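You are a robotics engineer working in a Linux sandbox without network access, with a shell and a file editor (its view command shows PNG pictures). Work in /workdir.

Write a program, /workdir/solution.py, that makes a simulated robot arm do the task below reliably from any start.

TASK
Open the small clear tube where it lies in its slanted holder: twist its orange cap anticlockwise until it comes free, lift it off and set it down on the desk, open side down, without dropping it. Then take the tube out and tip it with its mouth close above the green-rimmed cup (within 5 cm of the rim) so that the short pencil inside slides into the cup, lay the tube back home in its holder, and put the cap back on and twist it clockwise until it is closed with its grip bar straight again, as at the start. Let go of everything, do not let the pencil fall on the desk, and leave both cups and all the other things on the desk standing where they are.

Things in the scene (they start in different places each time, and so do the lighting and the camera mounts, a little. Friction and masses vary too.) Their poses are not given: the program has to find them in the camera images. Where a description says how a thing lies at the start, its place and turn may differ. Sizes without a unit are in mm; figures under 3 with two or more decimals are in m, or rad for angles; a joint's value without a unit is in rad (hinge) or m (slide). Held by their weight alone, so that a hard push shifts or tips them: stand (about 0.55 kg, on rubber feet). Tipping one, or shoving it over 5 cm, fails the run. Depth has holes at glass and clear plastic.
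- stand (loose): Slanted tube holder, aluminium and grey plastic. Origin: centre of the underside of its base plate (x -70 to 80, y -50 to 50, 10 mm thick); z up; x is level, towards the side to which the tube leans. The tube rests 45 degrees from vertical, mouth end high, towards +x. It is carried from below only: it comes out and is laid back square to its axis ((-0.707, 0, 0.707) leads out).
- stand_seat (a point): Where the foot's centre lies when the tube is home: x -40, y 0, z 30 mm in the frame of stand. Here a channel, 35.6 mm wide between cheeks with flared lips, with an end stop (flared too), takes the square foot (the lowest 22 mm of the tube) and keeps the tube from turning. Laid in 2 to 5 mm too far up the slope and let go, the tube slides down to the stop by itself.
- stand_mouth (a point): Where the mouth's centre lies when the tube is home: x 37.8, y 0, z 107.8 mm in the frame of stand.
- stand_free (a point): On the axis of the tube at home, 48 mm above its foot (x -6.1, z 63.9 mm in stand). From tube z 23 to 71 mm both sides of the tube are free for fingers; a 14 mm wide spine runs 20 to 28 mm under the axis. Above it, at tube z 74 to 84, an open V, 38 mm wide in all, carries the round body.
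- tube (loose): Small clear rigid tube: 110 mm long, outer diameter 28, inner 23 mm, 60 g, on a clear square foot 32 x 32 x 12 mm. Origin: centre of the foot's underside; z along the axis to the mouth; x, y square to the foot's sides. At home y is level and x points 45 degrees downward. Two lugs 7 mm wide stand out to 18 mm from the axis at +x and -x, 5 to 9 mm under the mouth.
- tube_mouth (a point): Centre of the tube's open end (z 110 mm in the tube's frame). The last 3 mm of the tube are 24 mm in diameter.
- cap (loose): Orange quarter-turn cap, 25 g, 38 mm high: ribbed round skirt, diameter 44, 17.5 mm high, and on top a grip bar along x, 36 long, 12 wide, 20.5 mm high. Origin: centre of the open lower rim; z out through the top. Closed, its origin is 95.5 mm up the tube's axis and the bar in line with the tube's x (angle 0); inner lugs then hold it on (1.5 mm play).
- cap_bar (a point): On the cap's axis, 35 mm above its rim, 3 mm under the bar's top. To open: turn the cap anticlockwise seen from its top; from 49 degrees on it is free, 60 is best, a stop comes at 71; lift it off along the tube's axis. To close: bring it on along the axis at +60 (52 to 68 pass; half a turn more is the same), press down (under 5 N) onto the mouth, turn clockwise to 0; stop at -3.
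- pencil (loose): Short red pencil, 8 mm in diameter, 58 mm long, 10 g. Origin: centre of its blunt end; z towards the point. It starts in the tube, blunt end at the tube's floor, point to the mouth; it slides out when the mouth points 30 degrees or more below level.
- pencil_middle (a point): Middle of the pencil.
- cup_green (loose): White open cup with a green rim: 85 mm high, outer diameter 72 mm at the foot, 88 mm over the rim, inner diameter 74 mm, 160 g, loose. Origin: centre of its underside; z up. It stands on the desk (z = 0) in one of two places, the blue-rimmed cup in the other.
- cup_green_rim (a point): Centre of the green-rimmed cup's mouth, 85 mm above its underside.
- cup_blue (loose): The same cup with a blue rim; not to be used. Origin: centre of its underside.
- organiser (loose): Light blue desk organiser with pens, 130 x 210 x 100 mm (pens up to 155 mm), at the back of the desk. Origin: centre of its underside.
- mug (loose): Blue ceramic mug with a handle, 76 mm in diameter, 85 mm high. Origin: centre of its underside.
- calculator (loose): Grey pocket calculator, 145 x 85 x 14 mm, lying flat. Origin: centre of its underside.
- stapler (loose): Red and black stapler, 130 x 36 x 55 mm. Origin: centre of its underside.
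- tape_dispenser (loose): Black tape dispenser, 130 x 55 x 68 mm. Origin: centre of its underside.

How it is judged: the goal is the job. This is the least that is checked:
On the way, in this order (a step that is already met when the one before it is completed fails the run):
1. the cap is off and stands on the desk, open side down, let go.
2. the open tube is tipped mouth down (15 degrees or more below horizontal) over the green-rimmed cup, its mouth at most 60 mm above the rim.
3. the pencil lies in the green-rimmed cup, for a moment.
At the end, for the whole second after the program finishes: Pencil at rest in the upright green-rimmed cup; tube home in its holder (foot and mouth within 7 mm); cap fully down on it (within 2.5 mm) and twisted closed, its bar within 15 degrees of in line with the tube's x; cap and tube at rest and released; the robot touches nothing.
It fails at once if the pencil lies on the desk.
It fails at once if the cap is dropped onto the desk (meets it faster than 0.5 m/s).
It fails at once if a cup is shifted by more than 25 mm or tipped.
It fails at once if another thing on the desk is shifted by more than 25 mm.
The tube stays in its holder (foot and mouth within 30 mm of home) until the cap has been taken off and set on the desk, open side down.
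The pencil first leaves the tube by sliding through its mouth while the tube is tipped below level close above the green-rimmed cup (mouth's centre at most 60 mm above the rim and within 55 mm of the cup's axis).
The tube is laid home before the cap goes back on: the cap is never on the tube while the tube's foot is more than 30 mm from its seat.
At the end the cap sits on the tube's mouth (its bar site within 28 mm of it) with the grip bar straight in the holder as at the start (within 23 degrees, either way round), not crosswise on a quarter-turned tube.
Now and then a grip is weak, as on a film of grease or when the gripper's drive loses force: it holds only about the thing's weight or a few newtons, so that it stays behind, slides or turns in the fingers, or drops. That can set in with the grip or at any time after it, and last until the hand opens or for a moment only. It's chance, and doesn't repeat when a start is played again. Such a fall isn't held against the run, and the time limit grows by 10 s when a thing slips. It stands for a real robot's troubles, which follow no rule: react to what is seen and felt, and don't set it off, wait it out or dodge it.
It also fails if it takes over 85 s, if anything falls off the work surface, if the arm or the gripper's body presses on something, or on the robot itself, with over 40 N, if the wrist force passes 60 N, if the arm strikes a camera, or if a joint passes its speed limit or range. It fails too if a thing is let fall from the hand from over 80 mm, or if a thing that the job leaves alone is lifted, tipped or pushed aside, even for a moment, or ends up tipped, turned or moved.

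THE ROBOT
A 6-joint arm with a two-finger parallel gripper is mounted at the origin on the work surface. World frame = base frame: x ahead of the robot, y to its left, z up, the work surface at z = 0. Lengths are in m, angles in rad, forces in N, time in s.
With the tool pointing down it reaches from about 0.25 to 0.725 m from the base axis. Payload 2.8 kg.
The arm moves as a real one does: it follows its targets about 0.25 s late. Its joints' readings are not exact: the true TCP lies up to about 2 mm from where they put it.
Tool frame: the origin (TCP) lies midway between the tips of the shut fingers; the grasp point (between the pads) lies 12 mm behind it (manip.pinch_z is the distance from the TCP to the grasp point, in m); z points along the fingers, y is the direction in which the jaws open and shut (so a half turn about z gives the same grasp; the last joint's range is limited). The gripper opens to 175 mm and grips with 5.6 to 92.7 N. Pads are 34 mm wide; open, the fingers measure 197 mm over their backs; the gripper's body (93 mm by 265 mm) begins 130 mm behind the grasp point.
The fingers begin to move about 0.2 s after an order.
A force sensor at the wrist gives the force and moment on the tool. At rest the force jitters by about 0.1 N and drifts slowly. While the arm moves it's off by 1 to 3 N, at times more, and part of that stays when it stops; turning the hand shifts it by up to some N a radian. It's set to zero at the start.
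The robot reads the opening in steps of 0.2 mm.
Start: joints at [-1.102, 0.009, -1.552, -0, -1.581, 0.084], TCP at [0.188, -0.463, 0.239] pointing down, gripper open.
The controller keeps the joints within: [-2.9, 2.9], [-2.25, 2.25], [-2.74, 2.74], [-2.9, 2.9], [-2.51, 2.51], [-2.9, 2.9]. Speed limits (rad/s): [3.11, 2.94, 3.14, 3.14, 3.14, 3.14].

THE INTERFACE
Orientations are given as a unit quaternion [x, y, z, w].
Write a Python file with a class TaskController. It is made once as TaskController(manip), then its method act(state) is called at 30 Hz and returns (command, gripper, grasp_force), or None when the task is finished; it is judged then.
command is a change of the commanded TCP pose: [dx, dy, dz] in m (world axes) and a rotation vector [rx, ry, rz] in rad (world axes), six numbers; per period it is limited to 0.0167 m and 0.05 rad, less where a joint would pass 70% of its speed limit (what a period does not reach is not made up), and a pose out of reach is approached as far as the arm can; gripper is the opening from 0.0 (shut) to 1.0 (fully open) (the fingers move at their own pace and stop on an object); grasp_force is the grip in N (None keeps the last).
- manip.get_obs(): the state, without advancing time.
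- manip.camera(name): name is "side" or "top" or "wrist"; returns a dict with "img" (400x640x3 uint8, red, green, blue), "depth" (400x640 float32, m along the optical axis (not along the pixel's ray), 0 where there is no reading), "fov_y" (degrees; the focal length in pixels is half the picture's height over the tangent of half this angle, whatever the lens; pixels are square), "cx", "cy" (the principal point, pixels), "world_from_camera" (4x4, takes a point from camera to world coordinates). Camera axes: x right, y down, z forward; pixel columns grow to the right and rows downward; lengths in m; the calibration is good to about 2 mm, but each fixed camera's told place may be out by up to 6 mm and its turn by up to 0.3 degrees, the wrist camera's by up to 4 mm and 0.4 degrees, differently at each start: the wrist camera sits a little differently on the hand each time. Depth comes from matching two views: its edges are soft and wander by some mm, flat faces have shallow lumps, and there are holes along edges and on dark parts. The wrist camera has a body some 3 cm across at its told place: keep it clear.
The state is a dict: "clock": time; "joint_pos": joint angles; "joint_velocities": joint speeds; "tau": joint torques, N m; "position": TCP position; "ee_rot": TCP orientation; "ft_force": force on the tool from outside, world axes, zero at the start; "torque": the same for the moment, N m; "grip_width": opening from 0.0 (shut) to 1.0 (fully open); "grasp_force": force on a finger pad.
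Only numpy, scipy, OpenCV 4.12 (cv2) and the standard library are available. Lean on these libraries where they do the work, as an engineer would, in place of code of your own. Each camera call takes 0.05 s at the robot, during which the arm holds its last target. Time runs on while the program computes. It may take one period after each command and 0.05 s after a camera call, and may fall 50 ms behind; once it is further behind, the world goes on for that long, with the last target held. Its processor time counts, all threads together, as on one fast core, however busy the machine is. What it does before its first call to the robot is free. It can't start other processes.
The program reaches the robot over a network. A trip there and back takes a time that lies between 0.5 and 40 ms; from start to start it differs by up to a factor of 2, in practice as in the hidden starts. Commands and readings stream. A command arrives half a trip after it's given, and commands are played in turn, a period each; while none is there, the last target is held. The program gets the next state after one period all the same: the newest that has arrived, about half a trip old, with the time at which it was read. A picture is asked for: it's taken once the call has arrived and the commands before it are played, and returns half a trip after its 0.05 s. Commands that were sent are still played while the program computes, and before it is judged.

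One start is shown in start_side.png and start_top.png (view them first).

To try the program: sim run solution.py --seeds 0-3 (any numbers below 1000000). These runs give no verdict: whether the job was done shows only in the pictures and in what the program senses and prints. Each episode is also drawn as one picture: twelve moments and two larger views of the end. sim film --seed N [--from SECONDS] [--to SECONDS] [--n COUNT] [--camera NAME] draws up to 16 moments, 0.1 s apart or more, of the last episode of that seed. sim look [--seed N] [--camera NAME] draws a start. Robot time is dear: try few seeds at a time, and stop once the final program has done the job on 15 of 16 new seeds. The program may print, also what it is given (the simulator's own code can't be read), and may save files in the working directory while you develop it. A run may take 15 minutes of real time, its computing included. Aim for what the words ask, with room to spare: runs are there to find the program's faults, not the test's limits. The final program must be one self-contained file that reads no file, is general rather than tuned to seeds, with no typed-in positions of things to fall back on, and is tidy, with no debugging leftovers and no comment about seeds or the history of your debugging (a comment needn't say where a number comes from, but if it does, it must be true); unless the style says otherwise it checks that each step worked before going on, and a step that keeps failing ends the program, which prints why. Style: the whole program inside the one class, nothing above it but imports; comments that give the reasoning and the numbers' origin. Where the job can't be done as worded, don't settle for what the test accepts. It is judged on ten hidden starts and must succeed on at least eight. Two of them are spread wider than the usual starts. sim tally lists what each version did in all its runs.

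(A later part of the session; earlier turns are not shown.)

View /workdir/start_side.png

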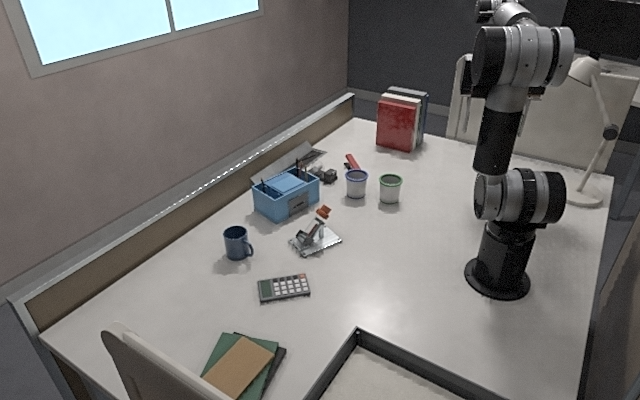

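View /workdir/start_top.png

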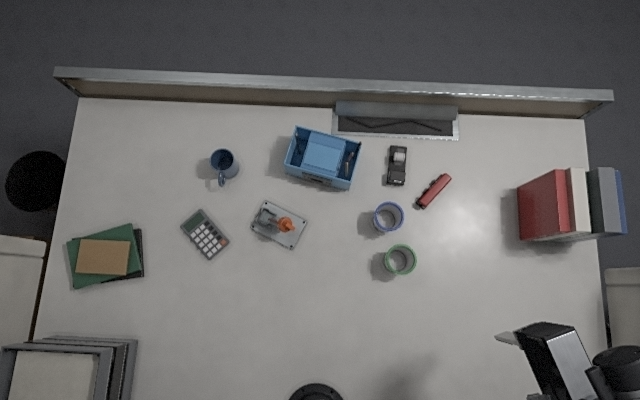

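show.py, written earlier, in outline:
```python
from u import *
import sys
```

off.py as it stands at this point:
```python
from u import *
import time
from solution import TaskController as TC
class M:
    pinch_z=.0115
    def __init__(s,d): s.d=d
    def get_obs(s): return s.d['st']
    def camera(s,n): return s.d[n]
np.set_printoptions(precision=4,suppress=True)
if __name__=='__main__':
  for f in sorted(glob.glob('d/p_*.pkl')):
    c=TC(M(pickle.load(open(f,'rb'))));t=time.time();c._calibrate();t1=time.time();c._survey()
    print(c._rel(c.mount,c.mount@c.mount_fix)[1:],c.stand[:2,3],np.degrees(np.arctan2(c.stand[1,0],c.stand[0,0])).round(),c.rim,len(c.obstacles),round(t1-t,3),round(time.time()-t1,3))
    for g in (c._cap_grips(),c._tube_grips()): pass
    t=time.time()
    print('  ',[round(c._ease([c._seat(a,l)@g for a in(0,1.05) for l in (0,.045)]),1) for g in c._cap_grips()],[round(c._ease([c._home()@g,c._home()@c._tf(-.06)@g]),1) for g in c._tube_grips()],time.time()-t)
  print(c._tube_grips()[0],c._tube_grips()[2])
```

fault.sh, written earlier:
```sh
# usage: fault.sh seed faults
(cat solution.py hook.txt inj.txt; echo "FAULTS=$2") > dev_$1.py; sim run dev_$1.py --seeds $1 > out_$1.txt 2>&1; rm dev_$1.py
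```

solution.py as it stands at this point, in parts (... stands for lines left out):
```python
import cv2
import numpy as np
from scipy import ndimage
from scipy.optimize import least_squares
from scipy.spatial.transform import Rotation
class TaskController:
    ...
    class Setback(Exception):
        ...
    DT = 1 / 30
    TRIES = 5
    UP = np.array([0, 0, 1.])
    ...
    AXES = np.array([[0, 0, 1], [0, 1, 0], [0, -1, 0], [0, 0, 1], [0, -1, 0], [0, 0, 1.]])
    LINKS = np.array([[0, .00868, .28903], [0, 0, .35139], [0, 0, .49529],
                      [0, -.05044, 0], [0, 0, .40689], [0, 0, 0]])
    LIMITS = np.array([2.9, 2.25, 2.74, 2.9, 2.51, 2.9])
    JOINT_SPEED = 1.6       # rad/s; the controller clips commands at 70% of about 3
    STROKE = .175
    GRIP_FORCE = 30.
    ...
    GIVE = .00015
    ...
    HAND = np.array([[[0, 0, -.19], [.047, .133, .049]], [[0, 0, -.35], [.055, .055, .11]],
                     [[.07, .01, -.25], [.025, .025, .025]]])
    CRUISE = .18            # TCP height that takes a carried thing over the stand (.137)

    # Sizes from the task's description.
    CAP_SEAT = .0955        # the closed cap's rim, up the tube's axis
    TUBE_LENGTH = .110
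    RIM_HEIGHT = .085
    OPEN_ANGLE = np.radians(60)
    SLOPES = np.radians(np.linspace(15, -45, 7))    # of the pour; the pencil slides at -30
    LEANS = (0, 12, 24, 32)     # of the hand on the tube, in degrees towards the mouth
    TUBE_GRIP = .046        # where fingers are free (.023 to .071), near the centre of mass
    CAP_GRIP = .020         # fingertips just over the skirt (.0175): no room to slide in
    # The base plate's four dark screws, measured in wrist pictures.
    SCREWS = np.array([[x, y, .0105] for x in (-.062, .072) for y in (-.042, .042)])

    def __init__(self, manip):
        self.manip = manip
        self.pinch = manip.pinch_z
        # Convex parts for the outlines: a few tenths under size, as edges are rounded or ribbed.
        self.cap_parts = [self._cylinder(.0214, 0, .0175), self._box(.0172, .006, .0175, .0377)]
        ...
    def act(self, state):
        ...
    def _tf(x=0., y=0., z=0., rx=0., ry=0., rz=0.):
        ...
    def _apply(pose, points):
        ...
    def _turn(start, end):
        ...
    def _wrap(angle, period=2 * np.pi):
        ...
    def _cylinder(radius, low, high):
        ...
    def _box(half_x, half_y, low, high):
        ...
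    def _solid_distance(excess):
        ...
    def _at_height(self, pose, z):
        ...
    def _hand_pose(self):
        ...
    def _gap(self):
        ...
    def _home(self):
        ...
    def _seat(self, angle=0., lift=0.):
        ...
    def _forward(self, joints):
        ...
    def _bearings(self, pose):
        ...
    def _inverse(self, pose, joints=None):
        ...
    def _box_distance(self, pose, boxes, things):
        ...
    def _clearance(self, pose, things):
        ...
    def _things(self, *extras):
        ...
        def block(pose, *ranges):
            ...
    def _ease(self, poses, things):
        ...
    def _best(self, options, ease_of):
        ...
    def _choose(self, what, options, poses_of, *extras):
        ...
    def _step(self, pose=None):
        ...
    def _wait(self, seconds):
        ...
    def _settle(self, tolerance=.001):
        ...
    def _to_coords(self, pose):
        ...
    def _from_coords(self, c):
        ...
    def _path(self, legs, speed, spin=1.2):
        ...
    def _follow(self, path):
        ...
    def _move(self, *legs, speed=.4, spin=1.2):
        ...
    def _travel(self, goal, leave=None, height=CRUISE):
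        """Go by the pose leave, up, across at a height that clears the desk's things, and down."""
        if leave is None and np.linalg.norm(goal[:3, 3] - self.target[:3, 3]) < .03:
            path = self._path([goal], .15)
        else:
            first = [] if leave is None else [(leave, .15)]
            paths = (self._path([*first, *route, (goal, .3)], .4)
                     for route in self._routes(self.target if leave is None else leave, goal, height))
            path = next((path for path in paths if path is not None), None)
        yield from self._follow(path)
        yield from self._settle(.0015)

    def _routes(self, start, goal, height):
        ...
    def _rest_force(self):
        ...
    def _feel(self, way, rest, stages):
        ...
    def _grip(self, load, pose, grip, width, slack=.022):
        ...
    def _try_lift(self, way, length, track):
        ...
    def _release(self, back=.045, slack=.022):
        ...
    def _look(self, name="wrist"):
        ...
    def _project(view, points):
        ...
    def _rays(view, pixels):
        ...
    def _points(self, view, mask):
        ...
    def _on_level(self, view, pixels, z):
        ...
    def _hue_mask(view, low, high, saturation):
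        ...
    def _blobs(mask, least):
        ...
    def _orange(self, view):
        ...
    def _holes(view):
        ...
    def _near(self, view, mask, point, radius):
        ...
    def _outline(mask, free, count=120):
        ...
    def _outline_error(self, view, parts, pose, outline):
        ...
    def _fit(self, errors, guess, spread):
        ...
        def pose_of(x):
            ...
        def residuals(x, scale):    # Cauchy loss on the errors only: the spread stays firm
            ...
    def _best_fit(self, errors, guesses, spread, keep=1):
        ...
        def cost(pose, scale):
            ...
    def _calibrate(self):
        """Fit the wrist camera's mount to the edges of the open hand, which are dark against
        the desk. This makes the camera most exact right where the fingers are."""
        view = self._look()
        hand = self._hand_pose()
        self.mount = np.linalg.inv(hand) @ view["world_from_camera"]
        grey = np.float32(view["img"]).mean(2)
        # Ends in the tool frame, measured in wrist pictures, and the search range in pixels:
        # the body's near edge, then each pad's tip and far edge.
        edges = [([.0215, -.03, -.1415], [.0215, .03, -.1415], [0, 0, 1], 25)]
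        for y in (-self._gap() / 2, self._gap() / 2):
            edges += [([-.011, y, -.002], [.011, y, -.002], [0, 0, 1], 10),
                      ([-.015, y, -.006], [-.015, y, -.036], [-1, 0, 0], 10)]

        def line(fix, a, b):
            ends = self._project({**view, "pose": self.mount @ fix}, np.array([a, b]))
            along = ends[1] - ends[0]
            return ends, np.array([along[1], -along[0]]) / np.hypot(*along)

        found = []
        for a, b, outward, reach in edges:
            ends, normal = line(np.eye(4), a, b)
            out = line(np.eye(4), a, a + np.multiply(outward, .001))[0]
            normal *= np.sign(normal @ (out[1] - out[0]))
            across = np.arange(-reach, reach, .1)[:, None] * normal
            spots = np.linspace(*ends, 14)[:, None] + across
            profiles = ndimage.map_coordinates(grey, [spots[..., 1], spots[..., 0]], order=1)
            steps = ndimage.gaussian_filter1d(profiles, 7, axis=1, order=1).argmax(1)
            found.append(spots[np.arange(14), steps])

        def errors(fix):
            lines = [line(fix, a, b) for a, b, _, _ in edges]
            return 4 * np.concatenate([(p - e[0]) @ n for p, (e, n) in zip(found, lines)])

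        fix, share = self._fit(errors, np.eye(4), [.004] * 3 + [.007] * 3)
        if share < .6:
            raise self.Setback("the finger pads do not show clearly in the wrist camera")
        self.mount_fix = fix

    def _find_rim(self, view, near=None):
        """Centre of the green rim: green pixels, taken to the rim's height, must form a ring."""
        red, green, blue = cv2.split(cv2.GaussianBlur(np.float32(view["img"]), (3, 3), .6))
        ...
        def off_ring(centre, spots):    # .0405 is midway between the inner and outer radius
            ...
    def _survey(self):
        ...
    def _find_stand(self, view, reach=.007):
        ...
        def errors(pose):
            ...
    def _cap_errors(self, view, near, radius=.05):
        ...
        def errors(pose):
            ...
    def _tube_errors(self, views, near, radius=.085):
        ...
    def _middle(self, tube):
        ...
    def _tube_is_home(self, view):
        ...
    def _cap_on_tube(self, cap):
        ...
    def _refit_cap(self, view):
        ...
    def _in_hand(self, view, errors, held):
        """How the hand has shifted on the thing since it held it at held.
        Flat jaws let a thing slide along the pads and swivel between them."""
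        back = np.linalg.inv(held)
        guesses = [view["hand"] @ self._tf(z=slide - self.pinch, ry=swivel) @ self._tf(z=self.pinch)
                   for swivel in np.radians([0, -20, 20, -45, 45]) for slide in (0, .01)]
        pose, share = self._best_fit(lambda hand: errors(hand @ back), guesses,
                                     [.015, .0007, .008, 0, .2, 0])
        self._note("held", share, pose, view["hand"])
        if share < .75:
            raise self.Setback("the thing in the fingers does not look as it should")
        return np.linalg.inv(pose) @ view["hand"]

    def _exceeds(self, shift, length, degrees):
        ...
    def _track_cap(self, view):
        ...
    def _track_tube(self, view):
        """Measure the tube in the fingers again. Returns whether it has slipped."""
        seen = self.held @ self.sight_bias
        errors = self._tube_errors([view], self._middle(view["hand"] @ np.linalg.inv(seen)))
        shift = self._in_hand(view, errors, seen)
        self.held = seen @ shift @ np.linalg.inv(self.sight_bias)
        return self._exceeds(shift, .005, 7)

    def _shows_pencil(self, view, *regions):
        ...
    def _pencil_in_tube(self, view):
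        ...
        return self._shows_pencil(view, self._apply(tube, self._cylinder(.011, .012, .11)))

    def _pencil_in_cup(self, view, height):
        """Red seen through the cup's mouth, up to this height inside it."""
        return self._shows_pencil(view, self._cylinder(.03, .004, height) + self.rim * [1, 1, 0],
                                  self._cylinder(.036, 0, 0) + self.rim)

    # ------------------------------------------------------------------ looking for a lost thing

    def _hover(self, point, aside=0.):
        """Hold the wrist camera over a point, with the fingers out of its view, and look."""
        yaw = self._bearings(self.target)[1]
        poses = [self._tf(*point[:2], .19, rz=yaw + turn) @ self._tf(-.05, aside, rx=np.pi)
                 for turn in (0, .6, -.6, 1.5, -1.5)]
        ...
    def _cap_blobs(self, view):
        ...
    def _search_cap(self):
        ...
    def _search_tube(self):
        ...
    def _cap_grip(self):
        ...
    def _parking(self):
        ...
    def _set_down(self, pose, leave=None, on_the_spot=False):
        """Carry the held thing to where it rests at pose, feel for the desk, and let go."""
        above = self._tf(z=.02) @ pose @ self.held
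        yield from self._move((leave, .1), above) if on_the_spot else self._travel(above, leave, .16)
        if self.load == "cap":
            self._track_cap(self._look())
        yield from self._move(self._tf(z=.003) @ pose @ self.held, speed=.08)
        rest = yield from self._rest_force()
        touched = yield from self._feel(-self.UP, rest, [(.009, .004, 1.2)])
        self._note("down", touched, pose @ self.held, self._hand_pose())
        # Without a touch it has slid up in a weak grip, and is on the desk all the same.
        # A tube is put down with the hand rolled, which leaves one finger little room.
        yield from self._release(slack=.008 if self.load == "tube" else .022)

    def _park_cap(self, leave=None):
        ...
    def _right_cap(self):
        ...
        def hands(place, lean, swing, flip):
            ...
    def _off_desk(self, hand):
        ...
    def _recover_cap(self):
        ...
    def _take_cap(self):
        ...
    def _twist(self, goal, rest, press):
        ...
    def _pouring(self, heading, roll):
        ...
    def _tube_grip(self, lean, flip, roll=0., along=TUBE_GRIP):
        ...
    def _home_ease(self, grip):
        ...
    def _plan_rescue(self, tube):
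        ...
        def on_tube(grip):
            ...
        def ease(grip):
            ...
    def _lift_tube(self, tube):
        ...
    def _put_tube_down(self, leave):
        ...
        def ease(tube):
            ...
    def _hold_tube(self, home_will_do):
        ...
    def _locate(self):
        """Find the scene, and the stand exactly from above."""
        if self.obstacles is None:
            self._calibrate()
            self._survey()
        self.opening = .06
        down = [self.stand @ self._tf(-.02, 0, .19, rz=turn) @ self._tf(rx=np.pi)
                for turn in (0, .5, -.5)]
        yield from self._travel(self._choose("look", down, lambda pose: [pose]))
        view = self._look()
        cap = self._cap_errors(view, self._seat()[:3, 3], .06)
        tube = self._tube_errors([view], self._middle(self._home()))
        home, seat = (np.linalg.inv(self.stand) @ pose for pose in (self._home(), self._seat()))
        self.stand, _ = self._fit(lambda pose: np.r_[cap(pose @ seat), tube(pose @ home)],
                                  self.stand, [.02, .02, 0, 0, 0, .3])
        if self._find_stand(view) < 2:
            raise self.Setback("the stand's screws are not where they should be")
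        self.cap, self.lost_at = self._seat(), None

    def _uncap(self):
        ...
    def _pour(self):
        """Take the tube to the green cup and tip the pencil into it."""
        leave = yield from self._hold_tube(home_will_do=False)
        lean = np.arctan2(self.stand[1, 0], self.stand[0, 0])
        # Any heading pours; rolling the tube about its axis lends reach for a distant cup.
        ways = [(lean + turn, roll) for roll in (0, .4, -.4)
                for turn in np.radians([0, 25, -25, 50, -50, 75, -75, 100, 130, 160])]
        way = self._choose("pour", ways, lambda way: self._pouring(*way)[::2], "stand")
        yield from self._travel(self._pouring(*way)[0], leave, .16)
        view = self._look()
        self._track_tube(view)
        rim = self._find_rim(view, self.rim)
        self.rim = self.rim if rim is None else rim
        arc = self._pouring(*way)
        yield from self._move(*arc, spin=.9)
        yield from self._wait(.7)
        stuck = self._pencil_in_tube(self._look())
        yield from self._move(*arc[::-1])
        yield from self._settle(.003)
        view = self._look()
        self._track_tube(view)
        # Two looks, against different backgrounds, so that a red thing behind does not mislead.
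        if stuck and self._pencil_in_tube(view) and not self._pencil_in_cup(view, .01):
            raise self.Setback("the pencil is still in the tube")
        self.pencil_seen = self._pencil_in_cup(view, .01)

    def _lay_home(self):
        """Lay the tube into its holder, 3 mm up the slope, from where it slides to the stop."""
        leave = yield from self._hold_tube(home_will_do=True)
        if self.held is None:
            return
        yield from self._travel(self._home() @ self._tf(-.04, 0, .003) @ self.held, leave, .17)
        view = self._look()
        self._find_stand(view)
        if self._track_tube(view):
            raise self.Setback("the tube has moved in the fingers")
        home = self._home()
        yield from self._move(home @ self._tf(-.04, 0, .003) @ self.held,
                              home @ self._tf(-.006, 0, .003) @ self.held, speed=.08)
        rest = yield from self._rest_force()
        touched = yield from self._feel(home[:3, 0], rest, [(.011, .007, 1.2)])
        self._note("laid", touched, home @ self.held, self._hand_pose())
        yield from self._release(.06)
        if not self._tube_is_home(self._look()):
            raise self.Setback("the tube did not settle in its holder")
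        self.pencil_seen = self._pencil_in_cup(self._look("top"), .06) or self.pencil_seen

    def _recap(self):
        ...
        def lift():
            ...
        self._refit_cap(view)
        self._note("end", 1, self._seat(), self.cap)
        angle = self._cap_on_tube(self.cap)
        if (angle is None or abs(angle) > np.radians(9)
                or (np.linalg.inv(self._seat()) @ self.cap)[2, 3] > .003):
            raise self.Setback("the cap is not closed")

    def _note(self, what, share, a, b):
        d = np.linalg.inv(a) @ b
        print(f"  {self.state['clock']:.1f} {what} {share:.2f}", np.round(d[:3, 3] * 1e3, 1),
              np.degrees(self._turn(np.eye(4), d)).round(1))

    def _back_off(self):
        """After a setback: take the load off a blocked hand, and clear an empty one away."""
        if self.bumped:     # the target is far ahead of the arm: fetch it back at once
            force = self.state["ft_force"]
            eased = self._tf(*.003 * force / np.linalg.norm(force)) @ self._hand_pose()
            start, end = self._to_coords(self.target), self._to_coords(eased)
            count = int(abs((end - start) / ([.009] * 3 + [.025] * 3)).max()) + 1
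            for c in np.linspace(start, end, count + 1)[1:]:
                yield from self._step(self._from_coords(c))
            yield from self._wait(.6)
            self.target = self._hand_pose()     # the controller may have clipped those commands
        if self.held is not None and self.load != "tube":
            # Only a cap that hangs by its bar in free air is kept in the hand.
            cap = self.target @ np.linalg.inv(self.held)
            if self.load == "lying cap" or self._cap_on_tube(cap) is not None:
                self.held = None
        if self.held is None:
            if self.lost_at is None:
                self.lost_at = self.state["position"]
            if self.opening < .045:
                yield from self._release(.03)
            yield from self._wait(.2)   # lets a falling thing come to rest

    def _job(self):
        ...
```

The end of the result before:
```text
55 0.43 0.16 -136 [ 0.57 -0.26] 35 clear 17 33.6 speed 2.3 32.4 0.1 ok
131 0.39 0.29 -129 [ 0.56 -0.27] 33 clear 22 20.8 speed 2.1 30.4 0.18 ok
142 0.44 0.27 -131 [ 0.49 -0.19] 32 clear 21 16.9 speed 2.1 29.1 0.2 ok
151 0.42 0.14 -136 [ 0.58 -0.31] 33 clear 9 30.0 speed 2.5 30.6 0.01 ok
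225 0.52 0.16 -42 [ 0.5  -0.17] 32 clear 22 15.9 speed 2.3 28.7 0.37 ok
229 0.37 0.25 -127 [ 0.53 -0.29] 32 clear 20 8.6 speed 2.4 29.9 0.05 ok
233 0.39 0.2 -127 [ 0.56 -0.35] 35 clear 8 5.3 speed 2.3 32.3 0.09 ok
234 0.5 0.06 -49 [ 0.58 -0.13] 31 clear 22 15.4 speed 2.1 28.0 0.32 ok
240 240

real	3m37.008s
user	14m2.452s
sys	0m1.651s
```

```bash
cd /workdir; python3 - <<'E'
exec(open('ed.py').read())
import re
between("    def _note(","    def _back_off(","")
s=re.sub(r'^ *(self\._note\(|print\("  ).*\n','',s,flags=re.M)
rep("touched = yield from self._feel(-self.UP","yield from self._feel(-self.UP")
rep("touched = yield from self._feel(home","yield from self._feel(home")
rep('''        leave = yield from self._hold_tube(home_will_do=False)
''','''        if self.lost_at is not None and self._pencil_in_cup(self._look("top"), .06):
            self.pencil_seen = True     # the tube got away only after the pour
            return
        leave = yield from self._hold_tube(home_will_do=False)
''')
rep('''            self._calibrate()
            self._survey()
''','''            self._survey()
''')
rep('''        if self.obstacles is None:
            self._survey()
''','''        if self.obstacles is None:
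            self._survey()
        if self.opening == self.STROKE and not self._calibrate():
            # Something under the fingers may blur their edges: try from another place.
            yield from self._move(self._tf(rz=.15) @ self.target)
            yield from self._settle(.0005)
            raise self.Setback("the finger pads do not show clearly in the wrist camera")
''')
rep('''        if share < .6:
            raise self.Setback("the finger pads do not show clearly in the wrist camera")
        self.mount_fix = fix
''','''        self.mount_fix = fix
        return share > .7
''')
rep('''This makes the camera most exact right where the fingers are."""''','''This makes the camera most exact right where the fingers are.
        Returns whether the edges fit."""''')
rep('''        fix, share = self._fit(errors, np.eye(4), [.004] * 3 + [.007] * 3)
        self.mount_fix = fix
''','''        self.mount_fix, share = self._fit(errors, np.eye(4), [.004] * 3 + [.007] * 3)
''')
save()
E
cat > t11.py <<'E'
from show import *
from off import *
class C(TC):
    def _fit(s,*a): r=super()._fit(*a);print(round(r[1],2),end=' ');return r
for f in sorted(glob.glob('d/p_*')): C(M(pickle.load(open(f,'rb'))))._calibrate()
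for f in sorted(glob.glob('d/r_*')):
    log,views,at=pickle.load(open(f,'rb'))
    if views[0][0]<.1 and views[0][1]=='wrist': C(M({'st':log[0][0],'wrist':views[0][2]}))._calibrate()
E
python3 t11.py; echo; n=$(grep -n "looking for a lost thing" solution.py | cut -d: -f1); sed -n "$n,+270p" solution.py
```

```bash
cd /workdir; n=$(grep -n "looking for a lost thing" solution.py | cut -d: -f1); sed -n "$((n+271)),\$p" solution.py; awk 'length>100{print FILENAME": "FNR}' solution.py; wc -l solution.py
```

```text
0.99 1.0 1.0 1.0 1.0 1.0 0.96 1.0 1.0 0.99 1.0 1.0 1.0 0.97 1.0 1.0 1.0 0.99 0.99 1.0 0.99 0.97 0.96 1.0 0.97 0.96 1.0 0.97 1.0 0.96 0.99 1.0 1.0 
    # ------------------------------------------------------------------ looking for a lost thing

    def _hover(self, point, aside=0.):
        """Hold the wrist camera over a point, with the fingers out of its view, and look."""
        yaw = self._bearings(self.target)[1]
        poses = [self._tf(*point[:2], .19, rz=yaw + turn) @ self._tf(-.05, aside, rx=np.pi)
                 for turn in (0, .6, -.6, 1.5, -1.5)]
        yield from self._travel(self._choose("look", poses, lambda pose: [pose]))
        return self._look()

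    def _cap_blobs(self, view):
        """Centres of orange blobs of the cap's size; keys and pens are smaller or thinner."""
        centres = []
        for blob in self._blobs(self._orange(view) & (view["free"] > 0), 30):
            points = self._points(view, blob)
            if len(points) > 15:
                pixel = np.median(view["depth"][blob]) / view["focal"]
                thickness = 2 * cv2.distanceTransform(np.uint8(blob), cv2.DIST_L2, 3).max() * pixel
                centre = np.median(points, axis=0)
                if .018 < thickness < .055 and blob.sum() * pixel ** 2 < .0026 and centre[2] < .16:
                    # What is seen is the surface: the middle lies about 12 mm behind it.
                    ray = centre - view["pose"][:3, 3]
                    centres.append(centre + .012 * ray / np.linalg.norm(ray))
        return centres

    def _search_cap(self):
        """Find the cap in whatever pose: from here if it shows, else from above it."""
        view, last = self._look(), self.lost_at
        # At 128 degrees the cap rests on its skirt and its bar, as it does after most falls.
        turns = [self._tf(rz=heading) @ self._tf(ry=np.radians(tilt)) @ self._tf(z=-.016, rz=spin)
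                 for tilt, count in ((0, 1), (45, 8), (95, 12), (128, 16), (180, 1))
                 for heading in np.linspace(0, 2 * np.pi, count, endpoint=False)
                 for spin in np.radians([0, 45, 90, 135])]
        for attempt in range(3):
            for centre in self._cap_blobs(view):
                if attempt == 0 and np.linalg.norm(centre - self.state["position"]) > .1:
                    continue    # too far off to be measured well
                if centre[2] < .025:    # on the desk its middle is some 18 mm high in any pose
                    centre = self._on_level(view, self._project(view, centre), .018)
                errors = self._cap_errors(view, centre, .04)
                guesses = [self._tf(*centre) @ turn for turn in turns]
                cap, share = self._best_fit(errors, guesses, [.01] * 3 + [.4] * 3, keep=5)
                if share > (.85 if attempt else .93):
                    return cap
            seen = self._cap_blobs(view) or (self._cap_blobs(self._look("top"))
                                             + self._cap_blobs(self._look("side")))
            last = min(seen, key=lambda centre: np.linalg.norm(centre - last), default=last)
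            view = yield from self._hover(last, .07 * attempt)
        raise self.Setback("the cap is nowhere to be seen")

    def _search_tube(self):
        """The tube's pose, or None if it is home. Its hole has no depth: that takes two views."""
        if self._tube_is_home(self._look()):
            return None
        views = []
        for aside in (.045, -.045):
            views.append((yield from self._hover(self.lost_at, aside)))
        self._find_stand(views[1])
        blobs = self._blobs(self._holes(views[0]) & (views[0]["free"] > 0), 1200)
        fits = []
        for blob in blobs[:3]:
            spots = self.pixels[blob]
            centre = spots.mean(0)
            axis = np.linalg.eigh(np.cov(spots.T))[1][:, 1]
            guesses = []
            # The long side of the hole gives the heading; slope, height and roll are tried out.
            for slope, z in ((0, .016), (12, .03), (25, .04), (25, .06), (45, .07), (0, .07)):
                middle, ahead = self._on_level(views[0], np.array([centre, centre + axis]), z)
                heading = np.arctan2(*(ahead - middle)[1::-1])
                guesses += [self._tf(*middle, rz=heading + end)
                            @ self._tf(ry=np.radians(90 - slope))
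                            @ self._tf(z=-self.TUBE_LENGTH / 2, rz=roll)
                            for end in (0, np.pi) for roll in (0, np.pi / 2)]
            try:
                errors = self._tube_errors(views, self._on_level(views[0], centre, .03), .1)
            except self.Setback:
                continue
            fits.append(self._best_fit(errors, guesses, [.02] * 3 + [.3] * 3, keep=6))
            if fits[-1][1] > .85:
                break
        tube, share = max(fits, key=lambda fit: fit[1], default=(None, 0))
        if share < .7:
            raise self.Setback("the tube is nowhere to be seen")
        local = np.linalg.inv(self._home()) @ tube
        if np.linalg.norm(local[:3, 3]) < .004 and local[2, 2] > .998 and abs(local[0, 0]) > .95:
            return None
        # The tube is the same half a turn on: let its x point downward, as at home.
        return tube if tube[2, 0] < 0 else tube @ self._tf(rz=np.pi)

    # ------------------------------------------------------------------ handling the cap

    def _cap_grip(self):
        """The hand's pose on the bar for twisting. It sits 6 mm off centre so that the camera
        sees the cap past the fingers. Leaning along the bar eases the reach, but the fingertips
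        must then stay higher for their corners to clear the skirt."""
        grips = [self._tf(rz=flip) @ self._tf(-.006, 0, self.CAP_GRIP + .016 * abs(np.sin(lean)),
                                              ry=lean * np.cos(flip)) @ self._tf(rx=np.pi)
                 for lean in np.radians([0, -12, 12, -24, 24, -34]) for flip in (0, np.pi)]
        return self._choose("turn the cap", grips, lambda grip: [
            self._seat(angle, lift) @ grip for angle in (0, self.OPEN_ANGLE) for lift in (0, .045)])

    def _parking(self):
        """Places on the desk around the stand, nearest the tube's mouth first."""
        return [self._at_height(self.stand, 0) @ self._tf(x, y, rz=turn) for turn in (.5, 1.5, -.5)
                for x, y in ((.13, -.04), (.13, .04), (.08, -.11), (.18, 0), (.08, .11),
                             (0, -.12), (.16, -.12))]

    def _set_down(self, pose, leave=None, on_the_spot=False):
        """Carry the held thing to where it rests at pose, feel for the desk, and let go."""
        above = self._tf(z=.02) @ pose @ self.held
        yield from self._move((leave, .1), above) if on_the_spot else self._travel(above, leave, .16)
        if self.load == "cap":
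            self._track_cap(self._look())
        yield from self._move(self._tf(z=.003) @ pose @ self.held, speed=.08)
        rest = yield from self._rest_force()
        yield from self._feel(-self.UP, rest, [(.009, .004, 1.2)])
        # Without a touch it has slid up in a weak grip, and is on the desk all the same.
        # A tube is put down with the hand rolled, which leaves one finger little room.
        yield from self._release(slack=.008 if self.load == "tube" else .022)

    def _park_cap(self, leave=None):
        spot = self._choose("set the cap down", self._parking(), lambda s: [s @ self.held],
                            "stand", "tube")
        yield from self._set_down(spot, leave)
        self.cap = spot
        self._refit_cap(self._look())

    def _right_cap(self):
        """Stand up a cap that lies on its side or top: the jaws take the skirt across, and the
        hand leans one way to pick it up and the other way to put it down. Let go within 30
        degrees of upright the cap drops onto its rim; it would topple at about 50."""
        axis = self.cap[:3, 2]
        tilt = np.degrees(np.arccos(np.clip(axis[2], -1, 1)))
        middle = self._apply(self.cap, [0, 0, .014])
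        here = self._tf(*middle[:2], rz=np.arctan2(axis[1], axis[0]))
        cap = np.linalg.inv(here) @ self.cap

        def hands(place, lean, swing, flip):
            """Hand poses for the pick-up here and for the release at place."""
            hand = self._off_desk(self._tf(z=middle[2], ry=np.radians(lean))
                                  @ self._tf(z=-.008, rz=flip) @ self._tf(rx=np.pi))
            swung = self._tf(z=middle[2], ry=-np.radians(swing)) @ self._tf(z=-middle[2])
            low = self._apply(swung @ cap, np.vstack(self.cap_parts))[:, 2].min()
            return here @ hand, self._off_desk(place @ self._tf(z=-low) @ swung @ hand)

        picks = [(min(lean, tilt / 2), flip) for lean in (52, 40, 20, 0) for flip in (0, np.pi)]
        lean, flip = self._choose("pick the cap up", picks,
                                  lambda pick: hands(here, pick[0], 0, pick[1])[:1], "stand", "tube")
        swing = min(tilt, max(lean + 50, min(tilt - 25, lean + 60)))
        places = [here] + [spot @ self._tf(rz=turn) for spot in self._parking()[:7]
                           for turn in (0, 1.6, 3.1, 4.7)]
        if lean < 40 and tilt - swing > 30:
            # Too cramped to lean: move it as it lies to where the next try has room.
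            swing = 0
            place = self._choose("move the cap", places[1:], lambda p: [
                hands(p, lean, 0, flip)[1], hands(p, 52, 0, flip)[1]], "stand", "tube")
        else:
            place = self._choose("stand the cap up", places,
                                 lambda p: hands(p, lean, swing, flip)[1:], "stand", "tube")
        start, end = hands(place, lean, swing, flip)
        self.opening = .066
        yield from self._travel(start @ self._tf(z=-.05))
        yield from self._grip("lying cap", start, np.eye(4), .043)
        yield from self._set_down(end, self._tf(z=.02) @ start, place is here)

    def _off_desk(self, hand):
        """The hand pose, raised if need be to keep the fingertips' corners 3 mm off the desk.
        They are 17 mm to either side, and 30 mm out with the jaws just off the tube."""
        low = hand[2, 3] - .017 * abs(hand[2, 0]) - .03 * abs(hand[2, 1])
        return self._tf(z=max(0, .003 - low)) @ hand

    def _recover_cap(self):
        """After a setback: find the cap, and stand it up if it has fallen over."""
        for _ in range(3):
            cap = self.cap = yield from self._search_cap()
            angle = self._cap_on_tube(cap)
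            if angle is not None:
                self.cap = self._seat(angle, (np.linalg.inv(self._seat()) @ cap)[2, 3])
            elif cap[2, 2] > .95:
                self.cap = self._tf(*cap[:3, 3], rz=np.arctan2(cap[1, 0], cap[0, 0]))
            else:
                yield from self._right_cap()
                self.lost_at = self.state["position"]
                continue
            self.lost_at = None
            return
        raise self.Setback("the cap will not stand")

    def _take_cap(self):
        """Grip the cap by its bar, on the tube or on the desk. Returns the force at rest."""
        grip = self._cap_grip()
        on_tube = self._cap_on_tube(self.cap) is not None
        if not on_tube:
            self.cap = self._choose("grip the cap", [self.cap, self.cap @ self._tf(rz=np.pi)],
                                    lambda cap: [cap @ grip], "stand", "tube")
        self.opening = .05
        yield from self._travel(self.cap @ self._tf(z=.045) @ grip)
        view = self._look()
        if on_tube:
            self._find_stand(view)
        self._refit_cap(view)
        return (yield from self._grip("cap", self.cap, grip, .012))

    def _twist(self, goal, rest, press):
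        """Turn the held cap about its own axis to the angle goal, pressing with so many N.
        The hand yields to other forces, so as not to pry the tube out of its holder."""
        cap, shift = self.target @ np.linalg.inv(self.held), np.zeros(3)
        angle = goal - self._cap_on_tube(cap)
        # A second for each radian of the joint that turns most: near the base, not the last.
        joints = self._inverse(cap @ self._tf(rz=angle) @ self.held, self.state["joint_pos"])
        if joints is None:
            raise self.Setback("the twist leaves the arm's range")
        count = round((.5 + abs(joints - self.state["joint_pos"]).max()) / self.DT)
        for t in np.minimum(np.arange(1, count + 11) / count, 1):
            shift += self.GIVE * self.DT * (self.state["ft_force"] - rest - press * cap[:3, 2])
            self.cap = self._tf(*shift) @ cap @ self._tf(rz=angle * t * t * (3 - 2 * t))
            yield from self._step(self.cap @ self.held)
        if self._gap() > self.held_width + .002:
            yield from self._release()
            raise self.Setback("the bar pried the jaws open")

    # ------------------------------------------------------------------ handling the tube

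    def _pouring(self, heading, roll):
        """Hand poses through the pour. The mouth stays 12 mm short of the cup's axis, since the
        pencil flies on, and sinks from 48 to 25 mm over the rim as the foot rises."""
        return [self._tf(*self.rim, rz=heading) @ self._tf(-.012, 0, height, ry=np.pi / 2 - slope)
                @ self._tf(z=-self.TUBE_LENGTH, rz=roll) @ self.held
                for slope, height in zip(self.SLOPES, np.linspace(.048, .025, len(self.SLOPES)))]

    def _tube_grip(self, lean, flip, roll=0., along=TUBE_GRIP):
        """The hand's pose on the tube: leaning towards the mouth, rolled about the tube's axis
        (degrees), with the camera on the mouth's side or, flipped, on the foot's."""
        along += .005 * np.sin(np.radians(lean))     # leaning brings the tips near the channel
        return (self._tf(z=along, rz=np.radians(roll)) @ self._tf(ry=np.radians(90 + lean))
                @ self._tf(z=self.pinch, rz=0 if flip else np.pi))

    def _home_ease(self, grip):
        """How well the tube, gripped so, can be taken from or laid into the holder."""
        along = self._apply(grip, [0, 0, -self.pinch])[2]
        # The fingers must pass the spine and stay between the channel and the V.
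        if abs(grip[0, 1]) > .4 or abs(grip[2, 2]) > .68 or abs(along - self.TUBE_GRIP) > .009:
            return -1.
        return self._ease([self._home() @ self._tf(x) @ grip for x in (0, -.06)], self.obstacles)

    def _plan_rescue(self, tube):
        """A grip on a fallen tube: one that can lay it home if there is one, else any."""
        things = self._things("stand", "cap")
        upright = np.degrees(np.arctan2(-tube[2, 1], -tube[2, 0]))  # the roll of an upright hand

        def on_tube(grip):
            return np.linalg.inv(tube) @ self._off_desk(tube @ grip)

        def ease(grip):
            # The pads must still reach past the tube's axis, or they would squeeze it out.
            past = grip[:2, 3] @ grip[:2, 2] / np.hypot(*grip[:2, 2]) + .012 * abs(grip[2, 2])
            if past < .0035:
                return -1.
            return self._ease([tube @ grip, tube @ grip @ self._tf(z=-.05)], things)

        grips = (on_tube(self._tube_grip(lean, flip, roll))
                 for roll in (0, 20 * np.sign(upright)) if abs(roll - upright) < 30
                 for flip in (False, True) for lean in self.LEANS)
        grip = self._best(grips, lambda g: min(ease(g), self._home_ease(g)))
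        if grip is None:
            # The nearer the hand's roll comes to the tube's own x, the more of the tube's roll
            # is undone when it is put down. On the desk only the smaller ones have room.
            rolls = sorted(upright + np.array([-30, -15, 0, 15, 30]),
                           key=lambda roll: abs(self._wrap(roll, 180)))
            # Fingertips only 5 mm past the axis find room even where it lies on the holder.
            grips = (on_tube(self._tube_grip(lean, flip, roll, along) @ self._tf(z=-.0065))
```

```text
                     for roll in rolls for along in (.048, .032, .064, .08)
                     for lean in (0, 25) for flip in (False, True))
            grip = self._best(grips, lambda g: min(8 * ease(g), 1))
        if grip is None:
            raise self.Setback("no room to pick the tube up")
        return grip

    def _lift_tube(self, tube):
        """Grip the tube, at home (None) or fallen. Returns the hand pose by which to leave."""
        if tube is None:
            grip = self._best([self._tube_grip(lean, flip) for flip in (False, True)
                               for lean in self.LEANS], self._home_ease)
            if grip is None:
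                raise self.Setback("no room to grip the tube")
            ready = self._home() @ self._tf(-.06) @ grip
        else:
            grip = self._plan_rescue(tube)
            ready = tube @ grip @ self._tf(z=-.05)
        self.opening = .052
        yield from self._travel(ready)
        if tube is None:
            if not self._tube_is_home(self._look()):
                raise self.Setback("the tube is not in its holder")
            # It comes out square to its axis, but a little up the slope, off the end stop.
            tube, out, slack = self._home(), self._home()[:3, :3] @ [-.998, 0, .06], .022
        else:
            out, slack = self.UP, .012
        yield from self._grip("tube", tube, grip, .028, slack)
        # One view gives the tube's distance only to some 5 mm, but always wrong in the same
        # way: this picture, taken while it still rests, is the yardstick for the later ones.
        self.sight_bias = np.eye(4)
        self._track_tube(self._look())
        self.held, self.sight_bias = grip, np.linalg.inv(grip) @ self.held
        yield from self._try_lift(out, .014, self._track_tube)
        return self._tf(*.045 * out) @ tube @ grip

    def _put_tube_down(self, leave):
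        """Lay the tube on the desk for a better grip, its lugs as near upright as the hand can
        roll: from within 45 degrees the square foot then tips it the rest of the way."""
        if self.held[0, 2] < 0:     # the tube is the same half a turn on
            self.held = self._tf(rz=np.pi) @ self.held
        roll = np.arctan2(self.held[1, 2], self.held[0, 2])
        rest = np.clip(roll, -.72, .72) - roll     # 41 degrees: the hand's body allows no more
        height = .016 * (abs(np.cos(rest)) + abs(np.sin(rest)))
        # The mouth stays 2 degrees up, to keep the pencil in.
        lying = (self._tf(z=height + .002, ry=np.radians(88))
                 @ self._tf(z=-self.TUBE_LENGTH / 2, rz=rest))
        places = [spot @ self._tf(rz=turn) @ lying for spot in self._parking()[:7]
                  for turn in (0, -1, 1, -2, 2, 3)]
        things = self._things("stand", "cap")

        def ease(tube):
            body = self._box_distance(tube, [[[0, 0, .055], [.016, .025, .055]]], things)
            return min(body / .02, self._ease([tube @ self.held], things))

        tube = self._best(places, ease)
        if tube is None:
            raise self.Setback("no room to put the tube down")
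        yield from self._set_down(self._off_desk(tube @ self.held) @ np.linalg.inv(self.held), leave)
        self.lost_at = self._middle(tube)

    def _hold_tube(self, home_will_do):
        """Get the tube in a grip that can lay it home. Returns the hand pose by which to leave.
        With home_will_do, a tube that is found at home is left there."""
        leave = None
        for _ in range(3):
            if self.held is None:
                tube = None if self.lost_at is None else (yield from self._search_tube())
                self.lost_at = None
                if tube is None and home_will_do:
                    return None
                leave = yield from self._lift_tube(tube)
            if self._home_ease(self.held) > -1:
                return leave
            yield from self._put_tube_down(leave)
        raise self.Setback("found no grip that can lay the tube home")

    # ------------------------------------------------------------------ the steps

    def _locate(self):
        """Find the scene, and the stand exactly from above."""
        if self.obstacles is None:
            self._survey()
        if self.opening == self.STROKE and not self._calibrate():
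            # Something under the fingers may blur their edges: try from another place.
            yield from self._move(self._tf(rz=.15) @ self.target)
            yield from self._settle(.0005)
            raise self.Setback("the finger pads do not show clearly in the wrist camera")
        self.opening = .06
        down = [self.stand @ self._tf(-.02, 0, .19, rz=turn) @ self._tf(rx=np.pi)
                for turn in (0, .5, -.5)]
        yield from self._travel(self._choose("look", down, lambda pose: [pose]))
        view = self._look()
        cap = self._cap_errors(view, self._seat()[:3, 3], .06)
        tube = self._tube_errors([view], self._middle(self._home()))
        home, seat = (np.linalg.inv(self.stand) @ pose for pose in (self._home(), self._seat()))
        self.stand, _ = self._fit(lambda pose: np.r_[cap(pose @ seat), tube(pose @ home)],
                                  self.stand, [.02, .02, 0, 0, 0, .3])
        if self._find_stand(view) < 2:
            raise self.Setback("the stand's screws are not where they should be")
        self.cap, self.lost_at = self._seat(), None

    def _uncap(self):
        """Twist the cap off and stand it on the desk."""
        leave = None
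        if self.held is None:
            if self.lost_at is not None:
                yield from self._recover_cap()
            if self.cap[2, 3] < .005:
                return      # it fell, and stands on the desk now
            rest = yield from self._take_cap()
            grip = self.held
            if self._cap_on_tube(self.cap) is not None:
                # Lifted within its 1.5 mm of play, the cap turns without bearing on the mouth.
                yield from self._step(self._tf(*.0012 * self.cap[:3, 2]) @ self.target)
                yield from self._twist(self.OPEN_ANGLE, rest, press=0)
                yield from self._try_lift(self.cap[:3, 2], .008, self._track_cap)
            leave = self.cap @ self._tf(z=.045) @ grip
        yield from self._park_cap(leave)

    def _pour(self):
        """Take the tube to the green cup and tip the pencil into it."""
        if self.lost_at is not None and self._pencil_in_cup(self._look("top"), .06):
            self.pencil_seen = True     # the tube got away only after the pour
            return
        leave = yield from self._hold_tube(home_will_do=False)
        lean = np.arctan2(self.stand[1, 0], self.stand[0, 0])
        # Any heading pours; rolling the tube about its axis lends reach for a distant cup.
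        ways = [(lean + turn, roll) for roll in (0, .4, -.4)
                for turn in np.radians([0, 25, -25, 50, -50, 75, -75, 100, 130, 160])]
        way = self._choose("pour", ways, lambda way: self._pouring(*way)[::2], "stand")
        yield from self._travel(self._pouring(*way)[0], leave, .16)
        view = self._look()
        self._track_tube(view)
        rim = self._find_rim(view, self.rim)
        self.rim = self.rim if rim is None else rim
        arc = self._pouring(*way)
        yield from self._move(*arc, spin=.9)
        yield from self._wait(.7)
        stuck = self._pencil_in_tube(self._look())
        yield from self._move(*arc[::-1])
        yield from self._settle(.003)
        view = self._look()
        self._track_tube(view)
        # Two looks, against different backgrounds, so that a red thing behind does not mislead.
        if stuck and self._pencil_in_tube(view) and not self._pencil_in_cup(view, .01):
            raise self.Setback("the pencil is still in the tube")
        self.pencil_seen = self._pencil_in_cup(view, .01)

    def _lay_home(self):
        """Lay the tube into its holder, 3 mm up the slope, from where it slides to the stop."""
        leave = yield from self._hold_tube(home_will_do=True)
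        if self.held is None:
            return
        yield from self._travel(self._home() @ self._tf(-.04, 0, .003) @ self.held, leave, .17)
        view = self._look()
        self._find_stand(view)
        if self._track_tube(view):
            raise self.Setback("the tube has moved in the fingers")
        home = self._home()
        yield from self._move(home @ self._tf(-.04, 0, .003) @ self.held,
                              home @ self._tf(-.006, 0, .003) @ self.held, speed=.08)
        rest = yield from self._rest_force()
        yield from self._feel(home[:3, 0], rest, [(.011, .007, 1.2)])
        yield from self._release(.06)
        if not self._tube_is_home(self._look()):
            raise self.Setback("the tube did not settle in its holder")
        self.pencil_seen = self._pencil_in_cup(self._look("top"), .06) or self.pencil_seen

    def _recap(self):
        """Put the cap on at the open angle, press it down and twist it closed."""
        if self.held is not None:       # held since a try that failed: take it afresh
            yield from self._park_cap()
        if self.lost_at is not None:
            yield from self._recover_cap()
        rest = yield from self._take_cap()
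        if self._cap_on_tube(self.cap) is None:
            yield from self._try_lift(self.UP, .008, self._track_cap)
            yield from self._travel(self._seat(self.OPEN_ANGLE, .028) @ self.held,
                                    self._tf(z=.02) @ self.target, .16)
            view = self._look()
            self._find_stand(view)
            if self._track_cap(view):
                raise self.Setback("the cap has moved in the fingers")
            # The cap's rim meets the mouth 14.5 mm short of its seat.
            yield from self._move(self._seat(self.OPEN_ANGLE, .018) @ self.held, speed=.08)
            rest = yield from self._rest_force()
        seat = self._seat()

        def lift():
            return (np.linalg.inv(seat) @ self.target @ np.linalg.inv(self.held))[2, 3]

        # Briskly over the mouth, then slowly enough for the press to stay under 5 N.
        stages = [(max(0, lift() - .004), .011, 3.), (min(.002, max(0, lift() - .002)), .004, 1.2),
                  (.007, .0015, 1.)]
        touched = yield from self._feel(-seat[:3, 2], rest, stages)
        if lift() > .003:
            yield from self._move(self._tf(*seat[:3, 2] * (.035 - lift())) @ self.target, speed=.06)
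            raise self.Setback("the cap did not go down onto the mouth")
        yield from self._twist(0, rest, press=float(touched))
        yield from self._release()
        view = self._look()
        self._find_stand(view)
        self._refit_cap(view)
        angle = self._cap_on_tube(self.cap)
        if (angle is None or abs(angle) > np.radians(9)
                or (np.linalg.inv(self._seat()) @ self.cap)[2, 3] > .003):
            raise self.Setback("the cap is not closed")

    def _back_off(self):
        """After a setback: take the load off a blocked hand, and clear an empty one away."""
        if self.bumped:     # the target is far ahead of the arm: fetch it back at once
            force = self.state["ft_force"]
            eased = self._tf(*.003 * force / np.linalg.norm(force)) @ self._hand_pose()
            start, end = self._to_coords(self.target), self._to_coords(eased)
            count = int(abs((end - start) / ([.009] * 3 + [.025] * 3)).max()) + 1
            for c in np.linspace(start, end, count + 1)[1:]:
                yield from self._step(self._from_coords(c))
            yield from self._wait(.6)
            self.target = self._hand_pose()     # the controller may have clipped those commands
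        if self.held is not None and self.load != "tube":
            # Only a cap that hangs by its bar in free air is kept in the hand.
            cap = self.target @ np.linalg.inv(self.held)
            if self.load == "lying cap" or self._cap_on_tube(cap) is not None:
                self.held = None
        if self.held is None:
            if self.lost_at is None:
                self.lost_at = self.state["position"]
            if self.opening < .045:
                yield from self._release(.03)
            yield from self._wait(.2)   # lets a falling thing come to rest

    def _job(self):
        for name, step in (("finding the things", self._locate), ("opening the tube", self._uncap),
                           ("pouring", self._pour), ("laying the tube home", self._lay_home),
                           ("closing the tube", self._recap)):
            for attempt in range(self.TRIES):
                try:
                    if attempt:
                        yield from self._back_off()
                    yield from step()
                    break
                except self.Setback as why:
                    print(f"{self.state['clock']:.1f} s, {name}: {why}")
            else:
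                print(f"Stopped: {name} failed {self.TRIES} times.")
                return
        print("Done." if self.pencil_seen else
              "Done, but the pencil was only seen to have left the tube, not seen in the cup.")
solution.py: 327
solution.py: 934
solution.py: 971
solution.py: 1153
1343 solution.py
```

```bash
cd /workdir; python3 - <<'E'
exec(open('ed.py').read())
between("        guesses = [view[\"hand\"] @ self._tf(z=slide","        pose, share = self._best_fit(lambda hand",'''        guesses = [view["hand"] @ self._tf(along, 0, out - self.pinch, ry=swivel)
                   @ self._tf(z=self.pinch) for swivel in np.radians([0, -20, 20, -45, 45])
                   for along in (0, -.012, .012) for out in (0, .01)]
''')
rep('''        errors = self._tube_errors([view], self._middle(view["hand"] @ np.linalg.inv(seen)))
        shift = self._in_hand(view, errors, seen)
''','''        tube = view["hand"] @ np.linalg.inv(seen)
        try:
            shift = self._in_hand(view, self._tube_errors([view], self._middle(tube)), seen)
        except self.Setback:
            # Holes of things behind can spoil the outline. No matter, if there is a hole
            # wherever the tube's axis should be.
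            axis = self._apply(tube, np.linspace([0, 0, .005], [0, 0, .105], 20))
            columns, rows = np.int32(np.clip(self._project(view, axis), 0, [639, 399])).T
            if (self._holes(view) | (view["free"] == 0))[rows, columns].all():
                return False
            raise
''')
rep('''        angle = goal - self._cap_on_tube(cap)
''','''        if self._cap_on_tube(cap) is None:
            raise self.Setback("the cap is not on the tube")
        angle = goal - self._cap_on_tube(cap)
''')
between("    SLOPES =","    # The base plate's",'''
    SLOPES = np.radians(np.linspace(15, -45, 7))    # of the pour; the pencil slides at -30
    LEANS = (0, 12, 24, 32)     # of the hand on the tube, in degrees towards the mouth
    TUBE_GRIP = .046        # fingers are free from .023 to .071; the heavy foot asks for low
    CAP_GRIP = .020         # fingertips just over the skirt (.0175): no room to slide in
''')
rep("# At 128 degrees the cap rests on its skirt and its bar, as it does after most falls.","# At a tilt of 128 degrees the cap rests on the edges of its skirt and its bar.")
rep('''                     for route in self._routes(self.target if leave is None else leave, goal, height))''','''                     for route in self._routes(start, goal, height))''')
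rep('''            first = [] if leave is None else [(leave, .15)]
''','''            start, first = (self.target, []) if leave is None else (leave, [(leave, .15)])
''')
rep('''        yield from self._move((leave, .1), above) if on_the_spot else self._travel(above, leave, .16)
''','''        if on_the_spot:
            yield from self._move((leave, .1), above)
        else:
            yield from self._travel(above, leave, .16)
''')
rep('''        lean, flip = self._choose("pick the cap up", picks,
                                  lambda pick: hands(here, pick[0], 0, pick[1])[:1], "stand", "tube")''','''        lean, flip = self._choose("pick the cap up", picks, lambda pick: [
            hands(here, pick[0], 0, pick[1])[0]], "stand", "tube")''')
rep('''        yield from self._set_down(self._off_desk(tube @ self.held) @ np.linalg.inv(self.held), leave)
''','''        hand = self._off_desk(tube @ self.held)
        yield from self._set_down(hand @ np.linalg.inv(self.held), leave)
''')
rep('''    def _job(self):
''','''    def _job(self):
        """Run the steps in turn. Each checks its own result, and is tried again if need be."""
''')
rep('''        """Hand poses through the pour. The mouth stays 12 mm short of the cup's axis, since the''','''        """Hand poses through the pour. The mouth stays 12 mm short of the cup's axis, as the''')
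save()
E
cat > t12.py <<'E'
from show import *
from off import *
np.set_printoptions(precision=1)
for id in ('7715326','9351127'):
  log,views,at=load(id);c=TC(M({'st':log[0][0]}));c.__dict__.update(at);c.sight_bias=np.eye(4)
  t,n,v,st=[x for x in views if 22<x[0]<25][0];g=c._tube_grip(0,False,0,.048)
  for dx,dz,sw in((0,0,0),(.017,0,0),(-.02,0,0),(0,.007,0),(0,0,25),(0,0,-30),(.01,.005,20),(0,0,-55)):
    c.held=g@c._tf(dx,0,dz,ry=np.radians(sw));t0=time.time()
    try: r=c._track_tube(v)
    except Exception as e: r=e
    d=np.linalg.inv(g)@c.held;print(dx,dz,sw,r,d[:3,3]*1e3,np.degrees(c._turn(np.eye(4),d)),round(time.time()-t0,2))
E
OMP_NUM_THREADS=1 python3 t12.py; awk 'length>100{print FILENAME": "FNR}' solution.py
sh fault.sh 14 "[(2,8.3)]" & sh fault.sh 18 "[(2,0.3),(4,0.0)]" & sh fault.sh 20 "[(3,1.9)]" & wait; cat out_14.txt out_18.txt out_20.txt | grep -v drawn
```

```text
0 0 0 False [ 0.3 -0.4  0.5] [0.  0.5 0. ] 0.21
0.017 0 0 True [ 0.3 -0.4 -0.5] [-0. -0. -0.] 0.19
-0.02 0 0 True [ 0.3 -0.4 -0.6] [-0.  -0.4 -0. ] 0.14
0 0.007 0 True [ 0.3 -0.4  0.4] [-0.   0.4  0. ] 0.11
0 0 25 True [-1.9 -0.5  2.1] [-0.   2.1  0. ] 0.1
0 0 -30 True [ 0.2 -0.4 -1.8] [ 0.  -2.5  0. ] 0.1
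0.01 0.005 20 True [ 0.2 -0.4 -0.9] [-0.  -1.5 -0. ] 0.08
0 0 -55 True [ 0.3 -0.4  0.2] [-0.   0.2 -0. ] 0.1
0 0 0 False [ 0.1 -0.2 -1.5] [ 0.   2.6 -0. ] 0.08
0.017 0 0 True [-0.1 -0.2 -2.4] [-0.   2.2  0. ] 0.1
-0.02 0 0 True [-0.1 -0.2 -3. ] [ 0.   1.3 -0. ] 0.08
0 0.007 0 True [-0.1 -0.2 -2. ] [-0.   2.1  0. ] 0.05
0 0 25 True [-2.4 -0.2 -2.1] [-0.   2.3 -0. ] 0.07
0 0 -30 True [-0.  -0.2 -5.7] [-0.  -2.8  0. ] 0.08
0.01 0.005 20 True [-0.1 -0.2 -2.1] [0.  2.1 0. ] 0.07
0 0 -55 True [-0.1 -0.2 -2.2] [ 0.   1.8 -0. ] 0.07
seed 14: stopped at 95.01 s: out of time (95.01 s, 1.93 s of it while the program computed)
  peaks (forces smoothed over 0.04 s; joint_speed as a share of its limit): {'wrist_N': 6.13, 'joint_speed': 0.48}
  printed:
    id 17992199209536
    29.7 s, laying the tube home: it slipped out of the fingers
    42.2 s, laying the tube home: it slipped out of the fingers
    63.9 s, laying the tube home: a path leaves the arm's range
1 run
seed 18: ran (73.44 s, 0.47 s of it while the program computed)
  peaks (forces smoothed over 0.04 s; joint_speed as a share of its limit): {'wrist_N': 33.01, 'joint_speed': 0.53}
  printed:
    id 17992199191128
    24.0 s, pouring: the grip on the tube does not hold
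    45.5 s, closing the tube: the hand bumped into something
    Done.
1 run
seed 20: stopped at 105.01 s: out of time (105.01 s, 1.05 s of it while the program computed)
  peaks (forces smoothed over 0.04 s; joint_speed as a share of its limit): {'wrist_N': 9.39, 'joint_speed': 0.53}
  printed:
    id 17992199221430
    40.8 s, closing the tube: it slipped out of the fingers
    63.9 s, closing the tube: it slipped out of the fingers
1 run
```

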